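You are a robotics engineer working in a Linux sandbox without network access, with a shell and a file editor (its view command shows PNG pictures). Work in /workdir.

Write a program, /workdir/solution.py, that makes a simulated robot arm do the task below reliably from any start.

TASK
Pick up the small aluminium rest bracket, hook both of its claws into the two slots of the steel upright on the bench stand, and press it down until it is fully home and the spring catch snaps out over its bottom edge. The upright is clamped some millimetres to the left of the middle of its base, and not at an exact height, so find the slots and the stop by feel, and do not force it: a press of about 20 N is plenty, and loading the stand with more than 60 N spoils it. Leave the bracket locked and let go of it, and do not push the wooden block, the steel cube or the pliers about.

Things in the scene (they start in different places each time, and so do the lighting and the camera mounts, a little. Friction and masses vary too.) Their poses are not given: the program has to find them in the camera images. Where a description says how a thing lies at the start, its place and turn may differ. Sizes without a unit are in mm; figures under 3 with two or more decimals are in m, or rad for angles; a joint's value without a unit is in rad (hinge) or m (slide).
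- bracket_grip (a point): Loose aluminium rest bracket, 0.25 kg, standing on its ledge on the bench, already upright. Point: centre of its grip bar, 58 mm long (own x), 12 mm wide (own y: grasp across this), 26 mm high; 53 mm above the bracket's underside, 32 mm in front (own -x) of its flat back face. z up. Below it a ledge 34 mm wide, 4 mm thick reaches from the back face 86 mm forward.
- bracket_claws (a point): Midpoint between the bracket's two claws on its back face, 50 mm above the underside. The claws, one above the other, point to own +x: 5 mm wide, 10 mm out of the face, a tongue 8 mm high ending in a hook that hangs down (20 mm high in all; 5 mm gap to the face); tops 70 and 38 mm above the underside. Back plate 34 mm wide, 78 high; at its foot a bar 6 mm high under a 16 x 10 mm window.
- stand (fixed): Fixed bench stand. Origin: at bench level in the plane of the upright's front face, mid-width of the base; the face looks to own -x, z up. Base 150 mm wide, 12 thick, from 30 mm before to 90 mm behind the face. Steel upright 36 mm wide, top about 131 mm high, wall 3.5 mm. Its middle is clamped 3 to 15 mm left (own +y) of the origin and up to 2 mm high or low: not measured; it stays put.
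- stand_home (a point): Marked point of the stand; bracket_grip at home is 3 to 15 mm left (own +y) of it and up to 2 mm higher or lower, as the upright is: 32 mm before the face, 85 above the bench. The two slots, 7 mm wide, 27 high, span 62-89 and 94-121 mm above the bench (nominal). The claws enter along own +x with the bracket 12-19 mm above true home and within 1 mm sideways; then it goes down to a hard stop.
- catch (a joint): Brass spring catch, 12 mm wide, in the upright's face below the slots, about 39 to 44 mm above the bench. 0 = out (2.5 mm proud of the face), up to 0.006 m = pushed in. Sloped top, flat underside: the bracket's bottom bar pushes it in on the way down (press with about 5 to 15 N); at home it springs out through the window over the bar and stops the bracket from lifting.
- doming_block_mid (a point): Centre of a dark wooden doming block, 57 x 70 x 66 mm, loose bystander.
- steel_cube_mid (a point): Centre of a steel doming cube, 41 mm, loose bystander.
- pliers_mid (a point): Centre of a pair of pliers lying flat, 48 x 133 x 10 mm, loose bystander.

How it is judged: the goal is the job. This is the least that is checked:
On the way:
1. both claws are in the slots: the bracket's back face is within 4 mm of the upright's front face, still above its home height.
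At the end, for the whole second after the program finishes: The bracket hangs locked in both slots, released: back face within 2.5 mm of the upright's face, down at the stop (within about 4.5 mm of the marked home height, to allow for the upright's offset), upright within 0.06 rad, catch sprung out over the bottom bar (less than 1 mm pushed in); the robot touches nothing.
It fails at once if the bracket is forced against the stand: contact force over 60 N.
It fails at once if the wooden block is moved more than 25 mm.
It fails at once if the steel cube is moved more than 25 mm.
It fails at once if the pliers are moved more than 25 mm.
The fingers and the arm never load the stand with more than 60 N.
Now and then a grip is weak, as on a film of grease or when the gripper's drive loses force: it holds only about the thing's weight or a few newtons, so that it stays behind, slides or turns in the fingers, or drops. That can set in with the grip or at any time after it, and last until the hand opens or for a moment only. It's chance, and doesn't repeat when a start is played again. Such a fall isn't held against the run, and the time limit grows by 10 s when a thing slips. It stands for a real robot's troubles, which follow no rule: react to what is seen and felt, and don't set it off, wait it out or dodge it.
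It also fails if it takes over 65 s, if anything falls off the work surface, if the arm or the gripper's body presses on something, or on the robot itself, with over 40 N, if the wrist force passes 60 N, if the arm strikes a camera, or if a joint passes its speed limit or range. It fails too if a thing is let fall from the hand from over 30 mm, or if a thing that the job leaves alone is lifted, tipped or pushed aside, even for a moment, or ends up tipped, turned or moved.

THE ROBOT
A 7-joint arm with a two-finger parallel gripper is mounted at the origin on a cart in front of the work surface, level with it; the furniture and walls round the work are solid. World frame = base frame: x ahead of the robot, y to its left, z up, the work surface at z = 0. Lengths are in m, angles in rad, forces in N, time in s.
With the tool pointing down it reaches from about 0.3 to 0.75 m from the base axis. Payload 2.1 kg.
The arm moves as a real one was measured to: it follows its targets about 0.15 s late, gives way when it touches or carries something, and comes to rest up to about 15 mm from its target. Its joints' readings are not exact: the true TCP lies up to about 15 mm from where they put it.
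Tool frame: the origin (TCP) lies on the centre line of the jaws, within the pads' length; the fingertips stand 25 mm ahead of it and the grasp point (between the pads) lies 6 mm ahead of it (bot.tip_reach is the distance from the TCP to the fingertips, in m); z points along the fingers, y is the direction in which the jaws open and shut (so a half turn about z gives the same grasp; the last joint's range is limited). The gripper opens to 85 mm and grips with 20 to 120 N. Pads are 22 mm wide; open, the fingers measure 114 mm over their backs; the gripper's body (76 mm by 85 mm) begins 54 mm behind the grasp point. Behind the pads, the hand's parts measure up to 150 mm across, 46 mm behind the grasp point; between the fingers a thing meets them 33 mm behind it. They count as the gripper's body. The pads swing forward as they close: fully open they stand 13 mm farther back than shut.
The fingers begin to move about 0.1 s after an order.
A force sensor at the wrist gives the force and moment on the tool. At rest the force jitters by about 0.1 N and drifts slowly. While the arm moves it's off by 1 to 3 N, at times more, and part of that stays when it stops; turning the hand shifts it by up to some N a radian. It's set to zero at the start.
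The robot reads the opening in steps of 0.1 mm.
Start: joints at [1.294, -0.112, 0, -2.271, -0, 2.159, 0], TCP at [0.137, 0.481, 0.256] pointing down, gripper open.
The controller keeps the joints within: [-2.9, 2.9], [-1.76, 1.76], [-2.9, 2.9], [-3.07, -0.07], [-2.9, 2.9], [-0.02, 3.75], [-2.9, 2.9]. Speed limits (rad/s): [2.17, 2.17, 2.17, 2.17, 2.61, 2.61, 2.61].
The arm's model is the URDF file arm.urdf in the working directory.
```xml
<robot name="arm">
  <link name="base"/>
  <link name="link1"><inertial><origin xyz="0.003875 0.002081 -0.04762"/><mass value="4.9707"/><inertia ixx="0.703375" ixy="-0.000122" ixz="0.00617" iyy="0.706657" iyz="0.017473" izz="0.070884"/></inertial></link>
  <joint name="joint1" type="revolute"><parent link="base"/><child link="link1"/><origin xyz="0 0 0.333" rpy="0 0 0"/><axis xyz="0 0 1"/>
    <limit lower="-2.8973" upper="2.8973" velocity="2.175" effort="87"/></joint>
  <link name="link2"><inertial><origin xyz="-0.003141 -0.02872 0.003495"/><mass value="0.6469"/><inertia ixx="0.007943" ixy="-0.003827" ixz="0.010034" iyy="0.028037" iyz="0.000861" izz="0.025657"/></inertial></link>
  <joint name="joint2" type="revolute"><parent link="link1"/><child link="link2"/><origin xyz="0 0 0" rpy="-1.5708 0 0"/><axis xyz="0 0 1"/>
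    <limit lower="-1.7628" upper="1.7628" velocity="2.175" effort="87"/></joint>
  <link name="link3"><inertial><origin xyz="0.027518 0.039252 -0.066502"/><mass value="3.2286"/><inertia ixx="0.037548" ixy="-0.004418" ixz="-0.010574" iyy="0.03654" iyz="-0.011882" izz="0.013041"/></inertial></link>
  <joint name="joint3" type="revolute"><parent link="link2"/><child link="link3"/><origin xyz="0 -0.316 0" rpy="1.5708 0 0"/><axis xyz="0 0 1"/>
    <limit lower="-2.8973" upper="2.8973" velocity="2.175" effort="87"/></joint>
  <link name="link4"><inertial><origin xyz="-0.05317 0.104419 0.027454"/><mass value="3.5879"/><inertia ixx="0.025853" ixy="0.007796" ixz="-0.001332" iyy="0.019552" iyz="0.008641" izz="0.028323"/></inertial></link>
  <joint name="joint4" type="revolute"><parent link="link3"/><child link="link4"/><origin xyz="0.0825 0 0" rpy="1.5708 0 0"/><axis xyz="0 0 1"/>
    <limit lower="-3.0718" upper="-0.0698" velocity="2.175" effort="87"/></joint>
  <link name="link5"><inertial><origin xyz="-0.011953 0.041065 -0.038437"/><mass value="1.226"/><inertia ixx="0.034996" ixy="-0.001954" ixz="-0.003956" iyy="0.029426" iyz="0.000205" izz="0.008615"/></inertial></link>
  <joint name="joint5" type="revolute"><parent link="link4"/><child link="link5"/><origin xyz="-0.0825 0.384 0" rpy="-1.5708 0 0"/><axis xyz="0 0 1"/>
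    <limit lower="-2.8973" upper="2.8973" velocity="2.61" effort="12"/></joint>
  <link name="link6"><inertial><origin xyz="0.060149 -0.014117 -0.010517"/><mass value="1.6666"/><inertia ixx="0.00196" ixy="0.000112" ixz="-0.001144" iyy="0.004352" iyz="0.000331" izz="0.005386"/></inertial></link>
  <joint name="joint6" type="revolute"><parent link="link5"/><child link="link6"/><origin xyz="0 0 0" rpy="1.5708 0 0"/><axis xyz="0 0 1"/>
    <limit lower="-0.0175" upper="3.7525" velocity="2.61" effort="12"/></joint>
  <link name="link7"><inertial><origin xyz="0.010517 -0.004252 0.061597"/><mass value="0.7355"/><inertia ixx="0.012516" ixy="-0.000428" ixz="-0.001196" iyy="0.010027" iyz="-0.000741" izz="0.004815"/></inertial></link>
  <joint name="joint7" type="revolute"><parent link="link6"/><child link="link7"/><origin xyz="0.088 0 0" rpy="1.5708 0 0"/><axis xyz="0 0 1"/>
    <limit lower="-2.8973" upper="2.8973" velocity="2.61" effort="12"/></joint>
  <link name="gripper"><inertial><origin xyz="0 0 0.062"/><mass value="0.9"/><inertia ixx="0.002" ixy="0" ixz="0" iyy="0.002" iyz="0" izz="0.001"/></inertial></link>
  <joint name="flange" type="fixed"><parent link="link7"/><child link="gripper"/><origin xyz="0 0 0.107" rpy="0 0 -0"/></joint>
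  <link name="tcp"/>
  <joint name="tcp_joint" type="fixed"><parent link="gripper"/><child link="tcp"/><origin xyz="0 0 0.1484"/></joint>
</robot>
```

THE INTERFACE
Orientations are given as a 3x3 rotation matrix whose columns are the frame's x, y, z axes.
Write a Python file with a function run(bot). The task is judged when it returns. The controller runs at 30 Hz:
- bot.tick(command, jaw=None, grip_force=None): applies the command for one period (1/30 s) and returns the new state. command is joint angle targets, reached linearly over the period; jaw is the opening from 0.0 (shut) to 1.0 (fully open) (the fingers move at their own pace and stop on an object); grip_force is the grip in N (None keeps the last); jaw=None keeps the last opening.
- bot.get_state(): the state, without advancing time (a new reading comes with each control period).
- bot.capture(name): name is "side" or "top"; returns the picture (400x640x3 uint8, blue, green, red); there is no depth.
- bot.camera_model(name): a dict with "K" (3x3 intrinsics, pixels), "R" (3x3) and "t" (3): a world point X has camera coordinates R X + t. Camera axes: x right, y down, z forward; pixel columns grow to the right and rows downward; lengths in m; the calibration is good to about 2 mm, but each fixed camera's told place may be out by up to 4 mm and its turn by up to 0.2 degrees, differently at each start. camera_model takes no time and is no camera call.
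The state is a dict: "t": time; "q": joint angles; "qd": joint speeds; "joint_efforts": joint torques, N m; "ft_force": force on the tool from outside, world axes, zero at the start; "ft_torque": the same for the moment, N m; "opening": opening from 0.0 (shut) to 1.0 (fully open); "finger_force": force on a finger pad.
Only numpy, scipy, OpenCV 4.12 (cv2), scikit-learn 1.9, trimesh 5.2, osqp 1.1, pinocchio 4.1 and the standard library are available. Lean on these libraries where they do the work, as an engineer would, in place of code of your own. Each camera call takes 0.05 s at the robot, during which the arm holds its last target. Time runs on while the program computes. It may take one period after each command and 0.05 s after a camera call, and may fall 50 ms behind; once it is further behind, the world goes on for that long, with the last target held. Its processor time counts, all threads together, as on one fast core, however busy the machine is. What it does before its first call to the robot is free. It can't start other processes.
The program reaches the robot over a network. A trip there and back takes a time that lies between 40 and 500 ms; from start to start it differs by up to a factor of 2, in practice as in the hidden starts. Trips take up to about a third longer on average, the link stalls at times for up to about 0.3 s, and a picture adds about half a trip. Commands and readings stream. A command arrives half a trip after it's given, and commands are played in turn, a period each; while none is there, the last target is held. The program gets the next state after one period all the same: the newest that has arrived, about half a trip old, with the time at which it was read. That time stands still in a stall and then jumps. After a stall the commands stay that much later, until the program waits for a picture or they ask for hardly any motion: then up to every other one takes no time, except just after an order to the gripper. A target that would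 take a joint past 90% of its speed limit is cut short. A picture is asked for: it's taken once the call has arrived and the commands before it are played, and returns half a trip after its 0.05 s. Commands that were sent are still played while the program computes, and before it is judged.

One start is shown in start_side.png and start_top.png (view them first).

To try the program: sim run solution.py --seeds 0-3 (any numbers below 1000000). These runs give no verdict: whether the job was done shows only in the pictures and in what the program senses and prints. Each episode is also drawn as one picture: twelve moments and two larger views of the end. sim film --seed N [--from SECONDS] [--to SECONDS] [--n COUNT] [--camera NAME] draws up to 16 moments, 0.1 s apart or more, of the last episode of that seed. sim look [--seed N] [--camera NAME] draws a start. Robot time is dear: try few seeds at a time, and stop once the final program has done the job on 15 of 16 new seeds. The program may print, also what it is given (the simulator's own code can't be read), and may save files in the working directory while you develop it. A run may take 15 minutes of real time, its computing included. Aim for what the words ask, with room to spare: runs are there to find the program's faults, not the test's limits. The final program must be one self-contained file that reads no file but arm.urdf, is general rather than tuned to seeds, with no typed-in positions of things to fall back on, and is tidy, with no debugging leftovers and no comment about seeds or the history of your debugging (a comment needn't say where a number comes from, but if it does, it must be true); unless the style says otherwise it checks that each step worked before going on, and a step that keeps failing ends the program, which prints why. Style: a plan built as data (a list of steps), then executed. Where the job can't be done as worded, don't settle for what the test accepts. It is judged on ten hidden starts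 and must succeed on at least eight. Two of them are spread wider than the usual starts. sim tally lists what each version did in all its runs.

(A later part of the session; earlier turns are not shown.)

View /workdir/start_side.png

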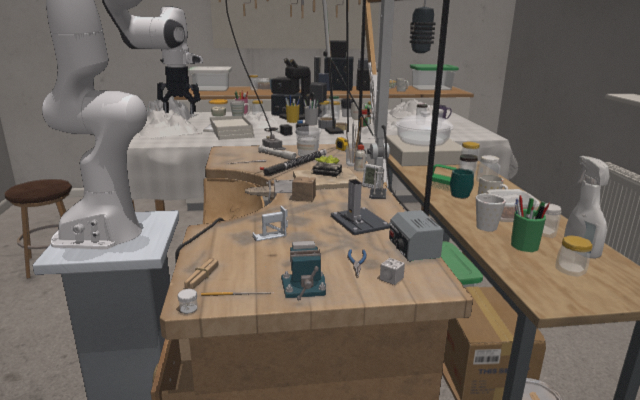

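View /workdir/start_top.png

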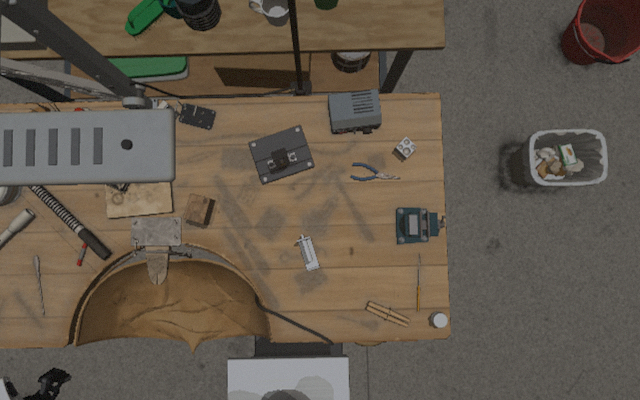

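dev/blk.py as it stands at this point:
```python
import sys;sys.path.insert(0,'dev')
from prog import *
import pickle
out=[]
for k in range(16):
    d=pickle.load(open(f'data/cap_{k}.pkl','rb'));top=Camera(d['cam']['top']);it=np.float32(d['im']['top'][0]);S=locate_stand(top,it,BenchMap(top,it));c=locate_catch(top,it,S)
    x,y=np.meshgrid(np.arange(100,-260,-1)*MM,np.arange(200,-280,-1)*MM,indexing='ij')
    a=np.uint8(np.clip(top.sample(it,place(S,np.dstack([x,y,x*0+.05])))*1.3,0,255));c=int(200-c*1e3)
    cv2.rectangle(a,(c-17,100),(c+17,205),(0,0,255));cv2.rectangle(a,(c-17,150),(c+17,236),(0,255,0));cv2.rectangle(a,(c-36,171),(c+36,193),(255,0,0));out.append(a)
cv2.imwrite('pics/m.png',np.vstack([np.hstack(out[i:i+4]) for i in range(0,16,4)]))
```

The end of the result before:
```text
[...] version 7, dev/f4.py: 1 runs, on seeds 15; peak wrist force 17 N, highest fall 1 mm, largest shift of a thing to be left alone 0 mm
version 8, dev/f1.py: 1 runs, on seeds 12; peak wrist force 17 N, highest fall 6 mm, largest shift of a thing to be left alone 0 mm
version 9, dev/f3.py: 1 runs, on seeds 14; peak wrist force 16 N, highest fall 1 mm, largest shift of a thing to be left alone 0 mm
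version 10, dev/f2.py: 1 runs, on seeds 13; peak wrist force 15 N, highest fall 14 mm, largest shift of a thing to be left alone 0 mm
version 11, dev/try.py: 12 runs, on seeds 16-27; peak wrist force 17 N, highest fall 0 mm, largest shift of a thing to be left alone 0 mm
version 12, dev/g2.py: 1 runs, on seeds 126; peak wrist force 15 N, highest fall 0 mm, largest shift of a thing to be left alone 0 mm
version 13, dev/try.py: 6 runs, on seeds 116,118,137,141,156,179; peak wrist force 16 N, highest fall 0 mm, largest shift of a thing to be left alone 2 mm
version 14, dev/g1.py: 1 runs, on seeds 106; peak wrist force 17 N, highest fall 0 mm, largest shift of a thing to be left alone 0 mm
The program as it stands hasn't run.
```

```bash
cd /workdir && ls -t pics | head -12; ls -lt data/log_* | head -10; cat dev/show.py; sim --help 2>&1 | head -30; sim tally --help 2>&1 | head
```

```text
film_62_141.png
film_61_116.png
film_63_156.png
film_58_106.png
film_56_137.png
film_59_126.png
film_57_179.png
m.png
film_55_27.png
film_55_26.png
film_55_25.png
film_55_24.png
-rw-r--r-- 1 agent agent  6075763 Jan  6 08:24 data/log_94938.pkl
-rw-r--r-- 1 agent agent  6095950 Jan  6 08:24 data/log_76247.pkl
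-rw-r--r-- 1 agent agent  6085406 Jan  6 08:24 data/log_55421.pkl
-rw-r--r-- 1 agent agent  1536893 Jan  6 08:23 data/log_03676.pkl
-rw-r--r-- 1 agent agent  6079991 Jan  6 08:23 data/log_73941.pkl
-rw-r--r-- 1 agent agent  6094287 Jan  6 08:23 data/log_72196.pkl
-rw-r--r-- 1 agent agent  6062188 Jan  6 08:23 data/log_89600.pkl
-rw-r--r-- 1 agent agent  6062651 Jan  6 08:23 data/log_35664.pkl
-rw-r--r-- 1 agent agent  6084447 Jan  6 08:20 data/log_40312.pkl
-rw-r--r-- 1 agent agent  6071187 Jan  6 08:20 data/log_28391.pkl
import sys;sys.path.insert(0,'dev')
from prog import *
import pickle
np.set_printoptions(precision=1,suppress=True,linewidth=220,floatmode='fixed')
class B:
    def get_state(s): return {'q':np.zeros(7)}
arm=Arm(B())
def show(f,tags,every):
    L=pickle.load(open(f'data/log_{f}.pkl','rb'))
    for i,k in enumerate(L['ticks']):
        if i%every==0 and any(k['tag'].startswith(t) for t in tags):
            arm.errors=k['err'];S=pin.SE3(k['stand']);H=pin.SE3(k['held'])
            T=S.inverse()*arm.fk(k['q'])*H;R=S.inverse()*arm.fk(k['ref'])*H
            print(k['tag'][:6],'%.2f'%k['t'],(T.act(CLAWS)-CLAWS)*1e3,'e',(T.act(CLAWS)-R.act(CLAWS))*1e3,'rpy',np.degrees(pin.log3(T.rotation)),'F',S.rotation.T@(k['zero']-k['ft_force']),'gap %.1f %.0f'%(k['opening']*85,k['finger_force']),'trim',k['trim'],'rub',k['rub'])
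if __name__=='__main__': show(sys.argv[1],sys.argv[2].split(','),int(sys.argv[3]))
usage: sim [-h] {run,look,film,tally} ...

positional arguments:
  {run,look,film,tally}

options:
  -h, --help            show this help message and exit
usage: sim tally [-h] [program]

positional arguments:
  program

options:
  -h, --help  show this help message and exit
```

```bash
cd /workdir && cat > dev/moved.py <<'E'
import sys,pickle,numpy as np,cv2
rows=[]
for f in sys.argv[1:]:
    L=pickle.load(open(f'data/log_{f}.pkl','rb'))
    s=[p for p in L['pics'] if p[0]=='side']
    print(f,[(p[0],p[3]) for p in L['pics']])
    a,b=s[0][1],s[-1][1]
    d=np.clip(np.abs(a.astype(int)-b.astype(int))*4,0,255).astype(np.uint8)
    cv2.putText(d,f,(10,30),0,1,(0,255,0),2)
    rows.append(np.hstack([b,d]))
cv2.imwrite('pics/m.png',np.vstack(rows))
E
python3 dev/moved.py 94938 76247 55421 73941 72196 89600 35664; sim film --seed 179 --from 10 --to 16 --n 12 --camera top
```

View /workdir/pics/m.png

```text
94938 [('top', 'survey'), ('side', 'survey'), ('top', 'sight hand'), ('side', 'sight hand'), ('side', 'carry'), ('side', 'enter'), ('side', 'let go')]
76247 [('top', 'survey'), ('side', 'survey'), ('top', 'sight hand'), ('side', 'sight hand'), ('side', 'carry'), ('side', 'enter'), ('side', 'let go')]
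55421 [('top', 'survey'), ('side', 'survey'), ('top', 'sight hand'), ('side', 'sight hand'), ('side', 'carry'), ('side', 'enter'), ('side', 'let go')]
73941 [('top', 'survey'), ('side', 'survey'), ('top', 'sight hand'), ('side', 'sight hand'), ('side', 'carry'), ('side', 'enter'), ('side', 'let go')]
72196 [('top', 'survey'), ('side', 'survey'), ('top', 'sight hand'), ('side', 'sight hand'), ('side', 'carry'), ('side', 'enter'), ('side', 'let go')]
89600 [('top', 'survey'), ('side', 'survey'), ('top', 'sight hand'), ('side', 'sight hand'), ('side', 'carry'), ('side', 'enter'), ('side', 'let go')]
35664 [('top', 'survey'), ('side', 'survey'), ('top', 'sight hand'), ('side', 'sight hand'), ('side', 'carry'), ('side', 'enter'), ('side', 'let go')]
picture: /workdir/pics/part_1_179.png
```

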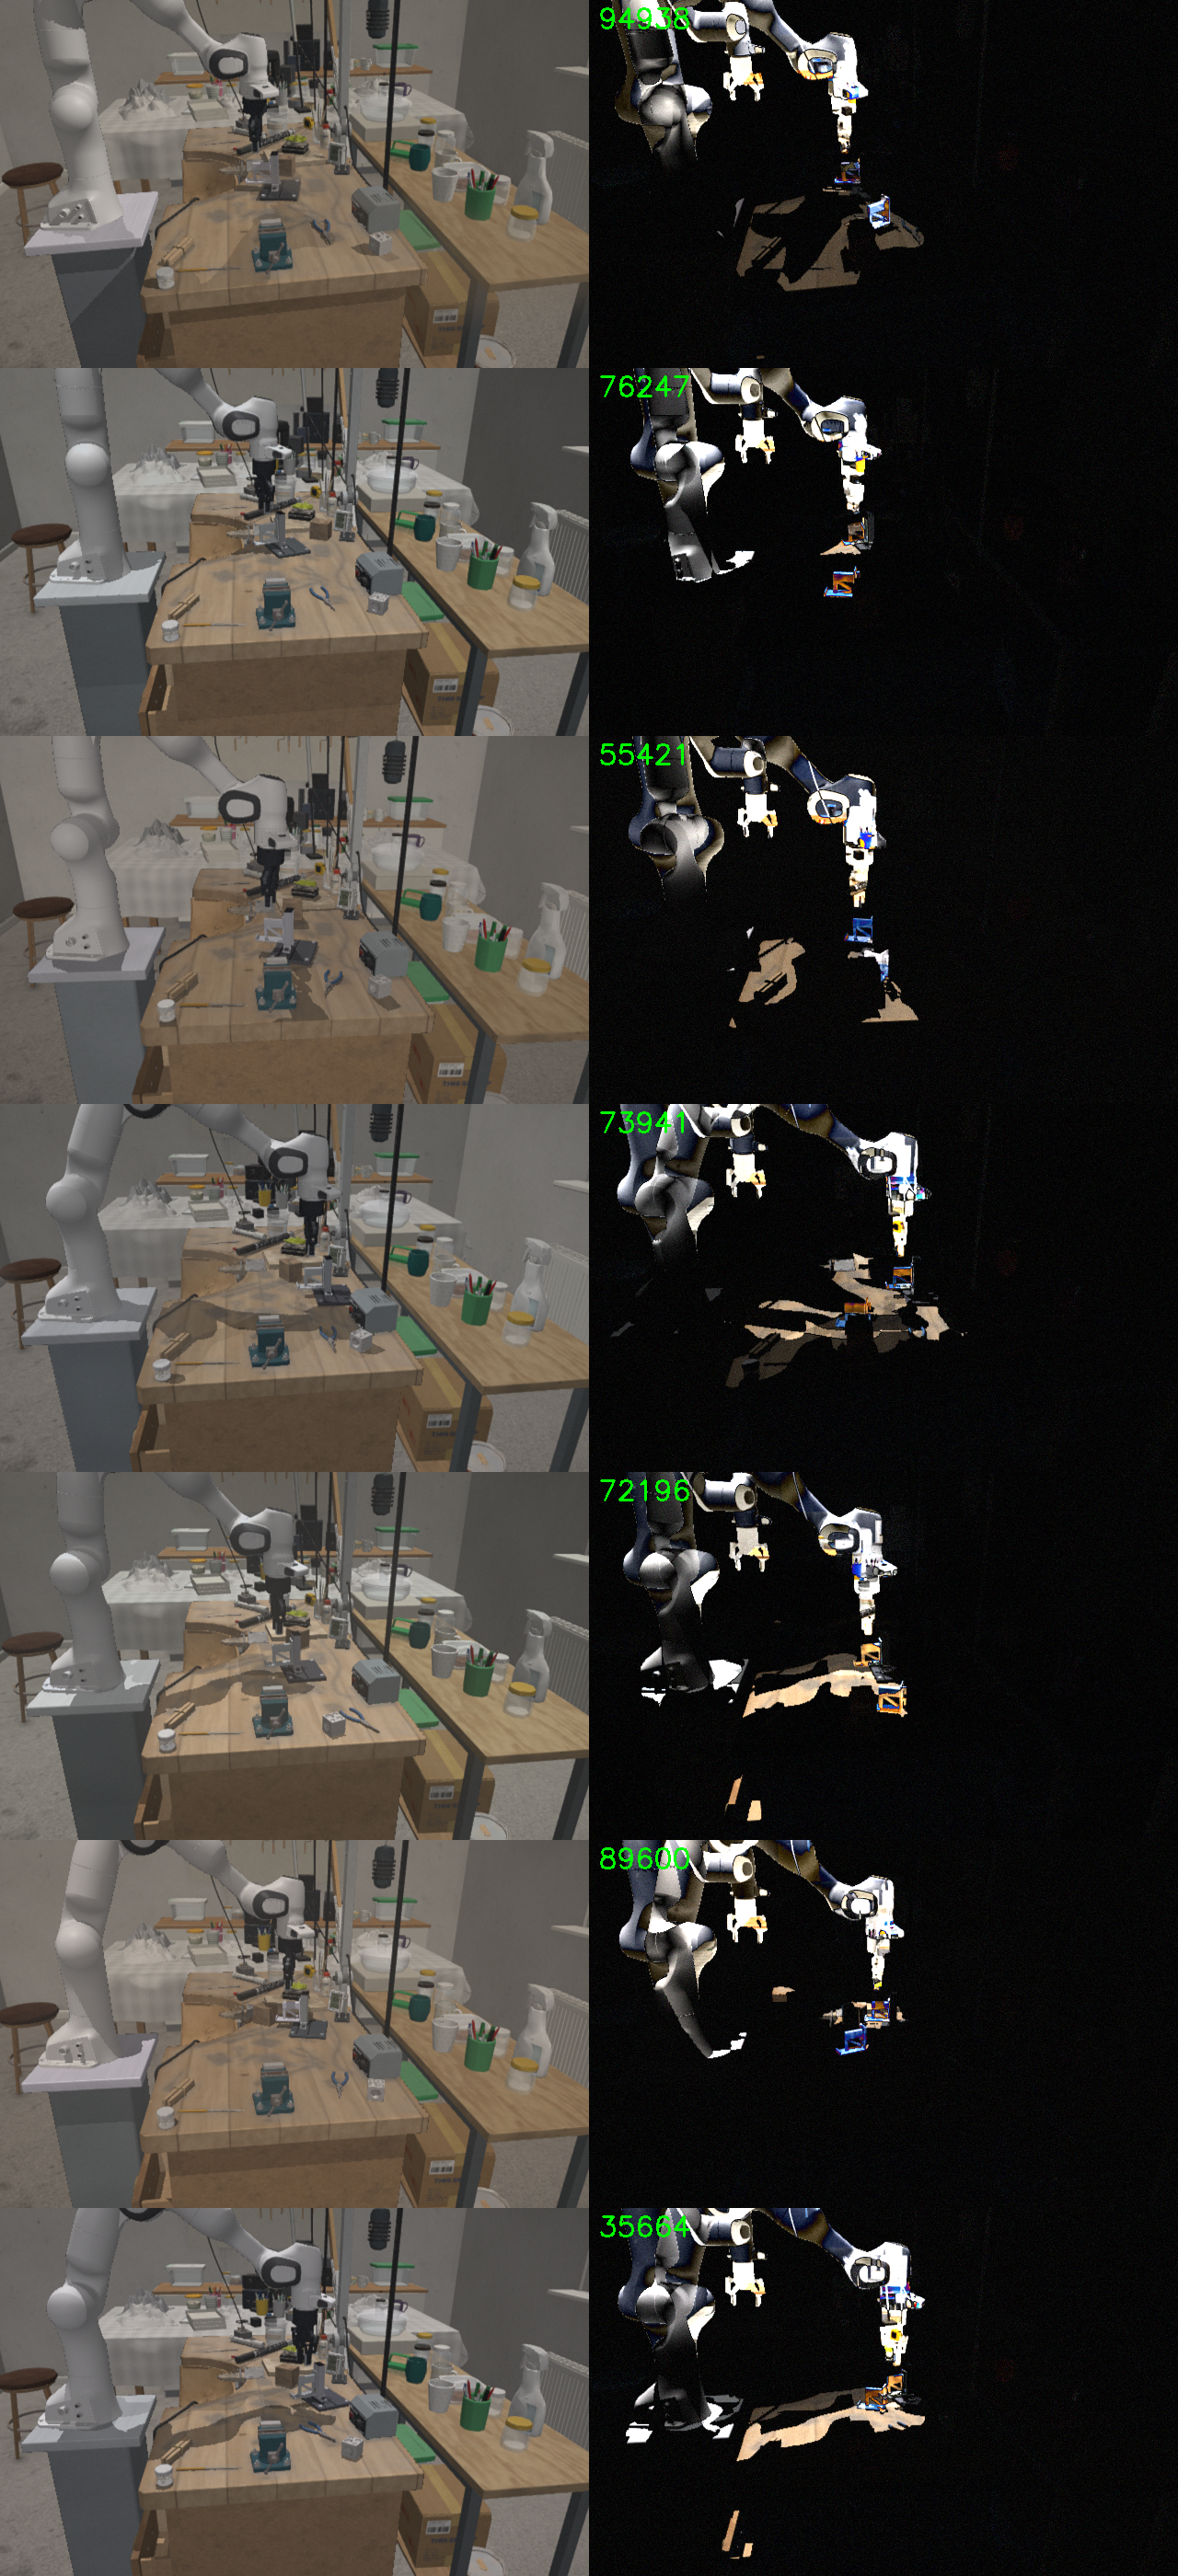

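View /workdir/pics/part_1_179.png

```bash
cd /workdir && cat > dev/clear.py <<'E'
import sys;sys.path.insert(0,'dev')
from prog import *
import pickle, prog
np.set_printoptions(precision=1,suppress=True,linewidth=220,floatmode='fixed')
for f in sys.argv[1:]:
    L=pickle.load(open(f'data/log_{f}.pkl','rb'))
    class B:
        def get_state(s): return {'q':np.zeros(7)}
        def camera_model(s,n): return L['cam'][n]
        def capture(s,n): return next(p[1] for p in L['pics'] if p[0]==n)
    j=Job(B()); j.survey(); arm=j.arm
    print('==',f,'slots',j.slots_y*1e3,'block pts',len(j.block))
    if not len(j.block): continue
    j.plan_search(); print('standoff',j.stand_off)
    led=grid(.043,.017,0,step=.001)+[-.043,0,0]
    from scipy.spatial import cKDTree
    tr=cKDTree(j.block[:,:2]); best=[]
    for k in L['ticks']:
        if k['tag'] in('carry','touch face','find slots','enter'):
            arm.errors=k['err'];S=pin.SE3(k['stand']);H=pin.SE3(k['held'])
            T=S.inverse()*arm.fk(k['q'])*H
            d=tr.query(place(T,led)[:,:2])[0].min()
            best.append((d*1e3,k['t'],k['tag'],T.translation*1e3,S.rotation.T@(k['zero']-k['ft_force'])))
    print(min(best,key=lambda b:b[0]))
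    if min(b[0] for b in best)<6:
        for b in best[::2]:
            if b[0]<9: print('  %.1f %.2f'%b[:2],*b[2:])
        print([ (k['tag'],((pin.SE3(k['stand']).inverse()*arm.fk(k['q'])*pin.SE3(k['held'])).translation*1e3)) for k in L['ticks'] if k['tag']=='press'][-1])
E
python3 dev/clear.py 94938 76247 55421 73941 72196 89600 35664 2>&1 | grep -v '^ *(' | cut -c1-220
```

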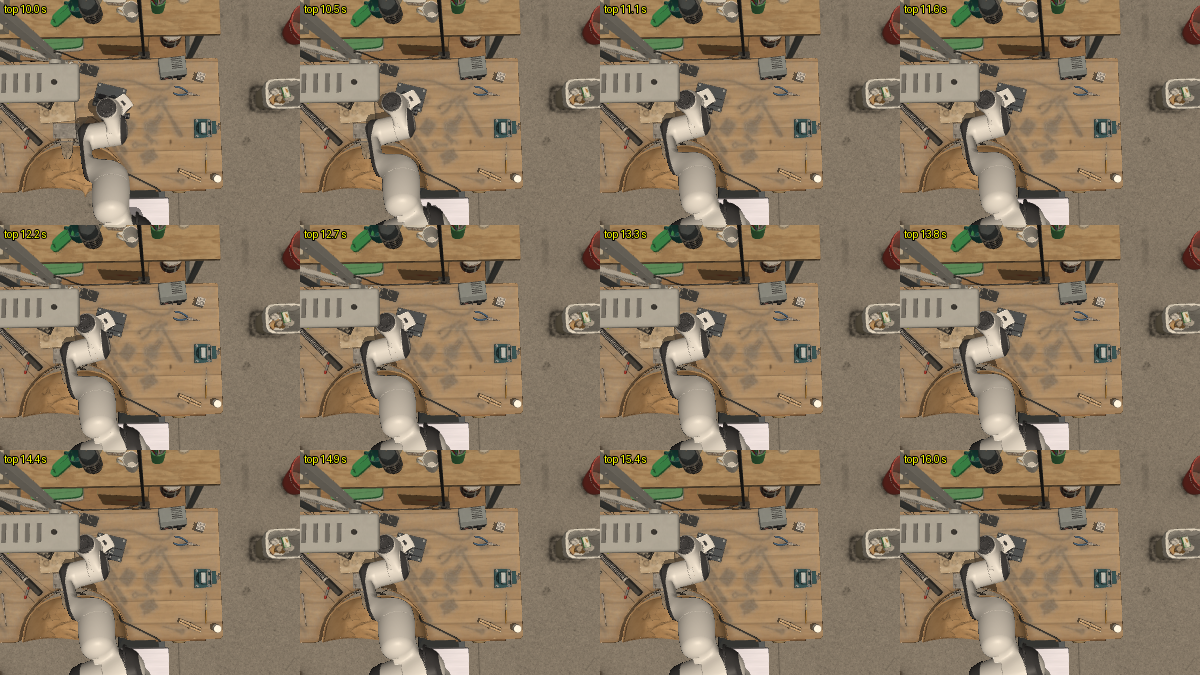

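```text
   ends [0.9 0.7 0.9 0.5]
   block 0.11 [-159.0   33.1    0.0]
   stand [0.5 0.1 0.0] -13 bracket [ 0.6 -0.1  0.0] 30 catch 9.0
== 94938 slots 9.000000000000002 block pts 0
   ends [0.9 0.7 0.9 0.5]
   block 0.01 [-107.0   64.2    0.0]
   stand [0.5 0.1 0.0] 18 bracket [ 0.5 -0.2  0.0] -11 catch 9.0
== 76247 slots 9.000000000000002 block pts 0
   ends [0.9 0.5 0.9 0.4]
   block 0.0 [-210.6   -9.2    0.0]
   stand [ 0.5 -0.1  0.0] -17 bracket [ 0.5 -0.2  0.0] -38 catch 6.0
== 55421 slots 6.0 block pts 0
   ends [0.9 0.6 0.9 0.4]
   block 0.15 [-92.4 142.4   0.0]
   stand [0.7 0.0 0.0] -1 bracket [ 0.5 -0.2  0.0] -13 catch 14.0
== 73941 slots 14.0 block pts 0
   ends [0.9 0.6 0.8 0.4]
   block 0.01 [-162.1  144.2    0.0]
   stand [ 0.6 -0.0  0.0] 5 bracket [ 0.6 -0.3  0.0] -19 catch 8.0
== 72196 slots 8.0 block pts 0
   ends [0.9 0.8 0.9 0.5]
   block 0.79 [-126.7   50.3    0.0]
   stand [0.6 0.1 0.0] -15 bracket [ 0.5 -0.0  0.0] 21 catch 11.5
== 89600 slots 11.5 block pts 1833
   room 12.040154904364789 2 0.014
standoff 0.014
  6.6 10.61 carry [-15.1 -10.6  49.9] [ 0.3 -0.1  1.9]
  4.4 10.68 carry [-14.9  -6.6  49.8] [-0.4 -0.7  2.7]
  3.4 10.73 carry [-14.8  -3.7  49.8] [-0.6  0.3  1.8]
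  2.6 10.81 carry [-14.5  -0.6  49.8] [-0.6  0.0  2.2]
  2.1 10.88 carry [-14.1   1.4  49.8] [-0.4  0.4  2.2]
  1.8 10.94 carry [-13.9   2.8  49.8] [-0.2  0.2  1.7]
  1.6 11.01 carry [-13.7   3.8  49.7] [-0.9  0.4  2.0]
  1.4 11.07 carry [-13.7   4.4  49.6] [-0.7  0.4  2.3]
  1.2 11.14 carry [-13.7   4.7  49.5] [-0.7  0.4  2.3]
  1.1 11.21 carry [-13.8   4.9  49.5] [-0.6  0.4  2.3]
  1.1 11.28 carry [-13.8   5.0  49.4] [-0.5  0.6  2.2]
  0.1 11.46 touch face [-15.9   5.2  47.1] [-0.5  0.5  2.1]
  0.1 11.53 touch face [-15.9   5.2  47.1] [-0.5  0.6  2.2]
  0.1 11.59 touch face [-16.0   5.2  47.1] [-0.6  0.6  2.1]
  0.1 11.66 touch face [-15.9   5.3  47.1] [-0.0  0.1 -0.0]
  0.1 11.72 touch face [-15.9   5.2  47.1] [0.3 0.2 0.2]
  0.3 11.79 touch face [-15.5   5.5  47.7] [ 0.7 -0.4  0.1]
  0.3 11.86 touch face [-15.1   5.7  48.5] [0.4 0.1 0.3]
  0.3 11.93 touch face [-14.6   6.0  49.2] [ 0.7 -0.2 -0.4]
  0.6 11.99 touch face [-13.8   6.2  49.5] [ 0.5 -0.4 -0.3]
  1.4 12.06 touch face [-12.9   6.3  49.6] [ 0.5 -0.3 -0.1]
  2.3 12.12 touch face [-11.9   6.3  49.6] [ 0.5 -0.6  0.1]
  3.1 12.19 touch face [-11.0   6.2  49.5] [ 0.5 -0.8  0.4]
  3.8 12.26 touch face [-10.3   6.1  49.4] [ 0.8 -0.5 -0.0]
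  4.4 12.32 touch face [-9.7  5.9 49.3] [ 0.9 -0.4  0.0]
  4.6 12.39 touch face [-9.6  5.7 49.0] [ 1.4 -0.3  0.1]
  4.6 12.46 touch face [-9.6  5.5 48.8] [ 1.9 -0.7 -0.1]
  4.6 12.52 touch face [-9.7  5.5 48.7] [ 2.3 -0.4 -0.3]
  4.7 12.59 touch face [-9.6  5.5 48.8] [ 3.2 -0.5 -0.2]
  4.7 12.65 find slots [-9.6  5.5 48.8] [ 3.7 -0.4 -0.2]
  4.8 12.72 find slots [-9.5  5.5 48.8] [ 4.0 -0.7 -0.2]
  4.8 12.79 find slots [-9.5  5.5 48.8] [ 4.8 -0.3 -0.1]
  4.9 12.86 find slots [-9.4  5.5 48.8] [ 5.3  0.0 -0.2]
  4.9 12.93 find slots [-9.4  5.6 48.8] [ 5.2 -0.1 -0.1]
  4.8 12.99 find slots [-9.4  5.6 48.8] [5.2 0.3 0.0]
  4.8 13.06 find slots [-9.4  5.8 48.9] [5.3 0.4 0.4]
  4.7 13.12 find slots [-9.3  6.1 49.0] [5.2 0.5 0.1]
  4.6 13.19 find slots [-9.3  6.7 49.0] [ 5.6  0.7 -0.0]
  4.3 13.26 find slots [-9.2  7.4 49.1] [ 5.8  0.3 -0.1]
  4.1 13.32 find slots [-9.2  8.2 49.2] [ 5.7 -0.0 -0.4]
  3.8 13.39 find slots [-9.1  9.2 49.3] [ 5.6 -0.5 -0.1]
  3.7 13.46 find slots [-9.0 10.0 49.4] [5.6 0.2 0.3]
  4.9 13.53 find slots [-7.1 11.2 49.8] [ 1.3 -0.8  4.1]
  6.5 13.59 enter [-5.3 11.4 49.5] [0.6 0.1 1.8]
  8.3 13.66 enter [-3.2 11.8 49.5] [ 0.8 -0.2  0.5]
   ends [1.0 0.7 0.9 0.5]
   block 0.01 [-51.9  14.0   0.0]
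   stand [0.7 0.0 0.0] 19 bracket [ 0.6 -0.0  0.0] -22 catch 3.0
== 35664 slots 3.0 block pts 0
```

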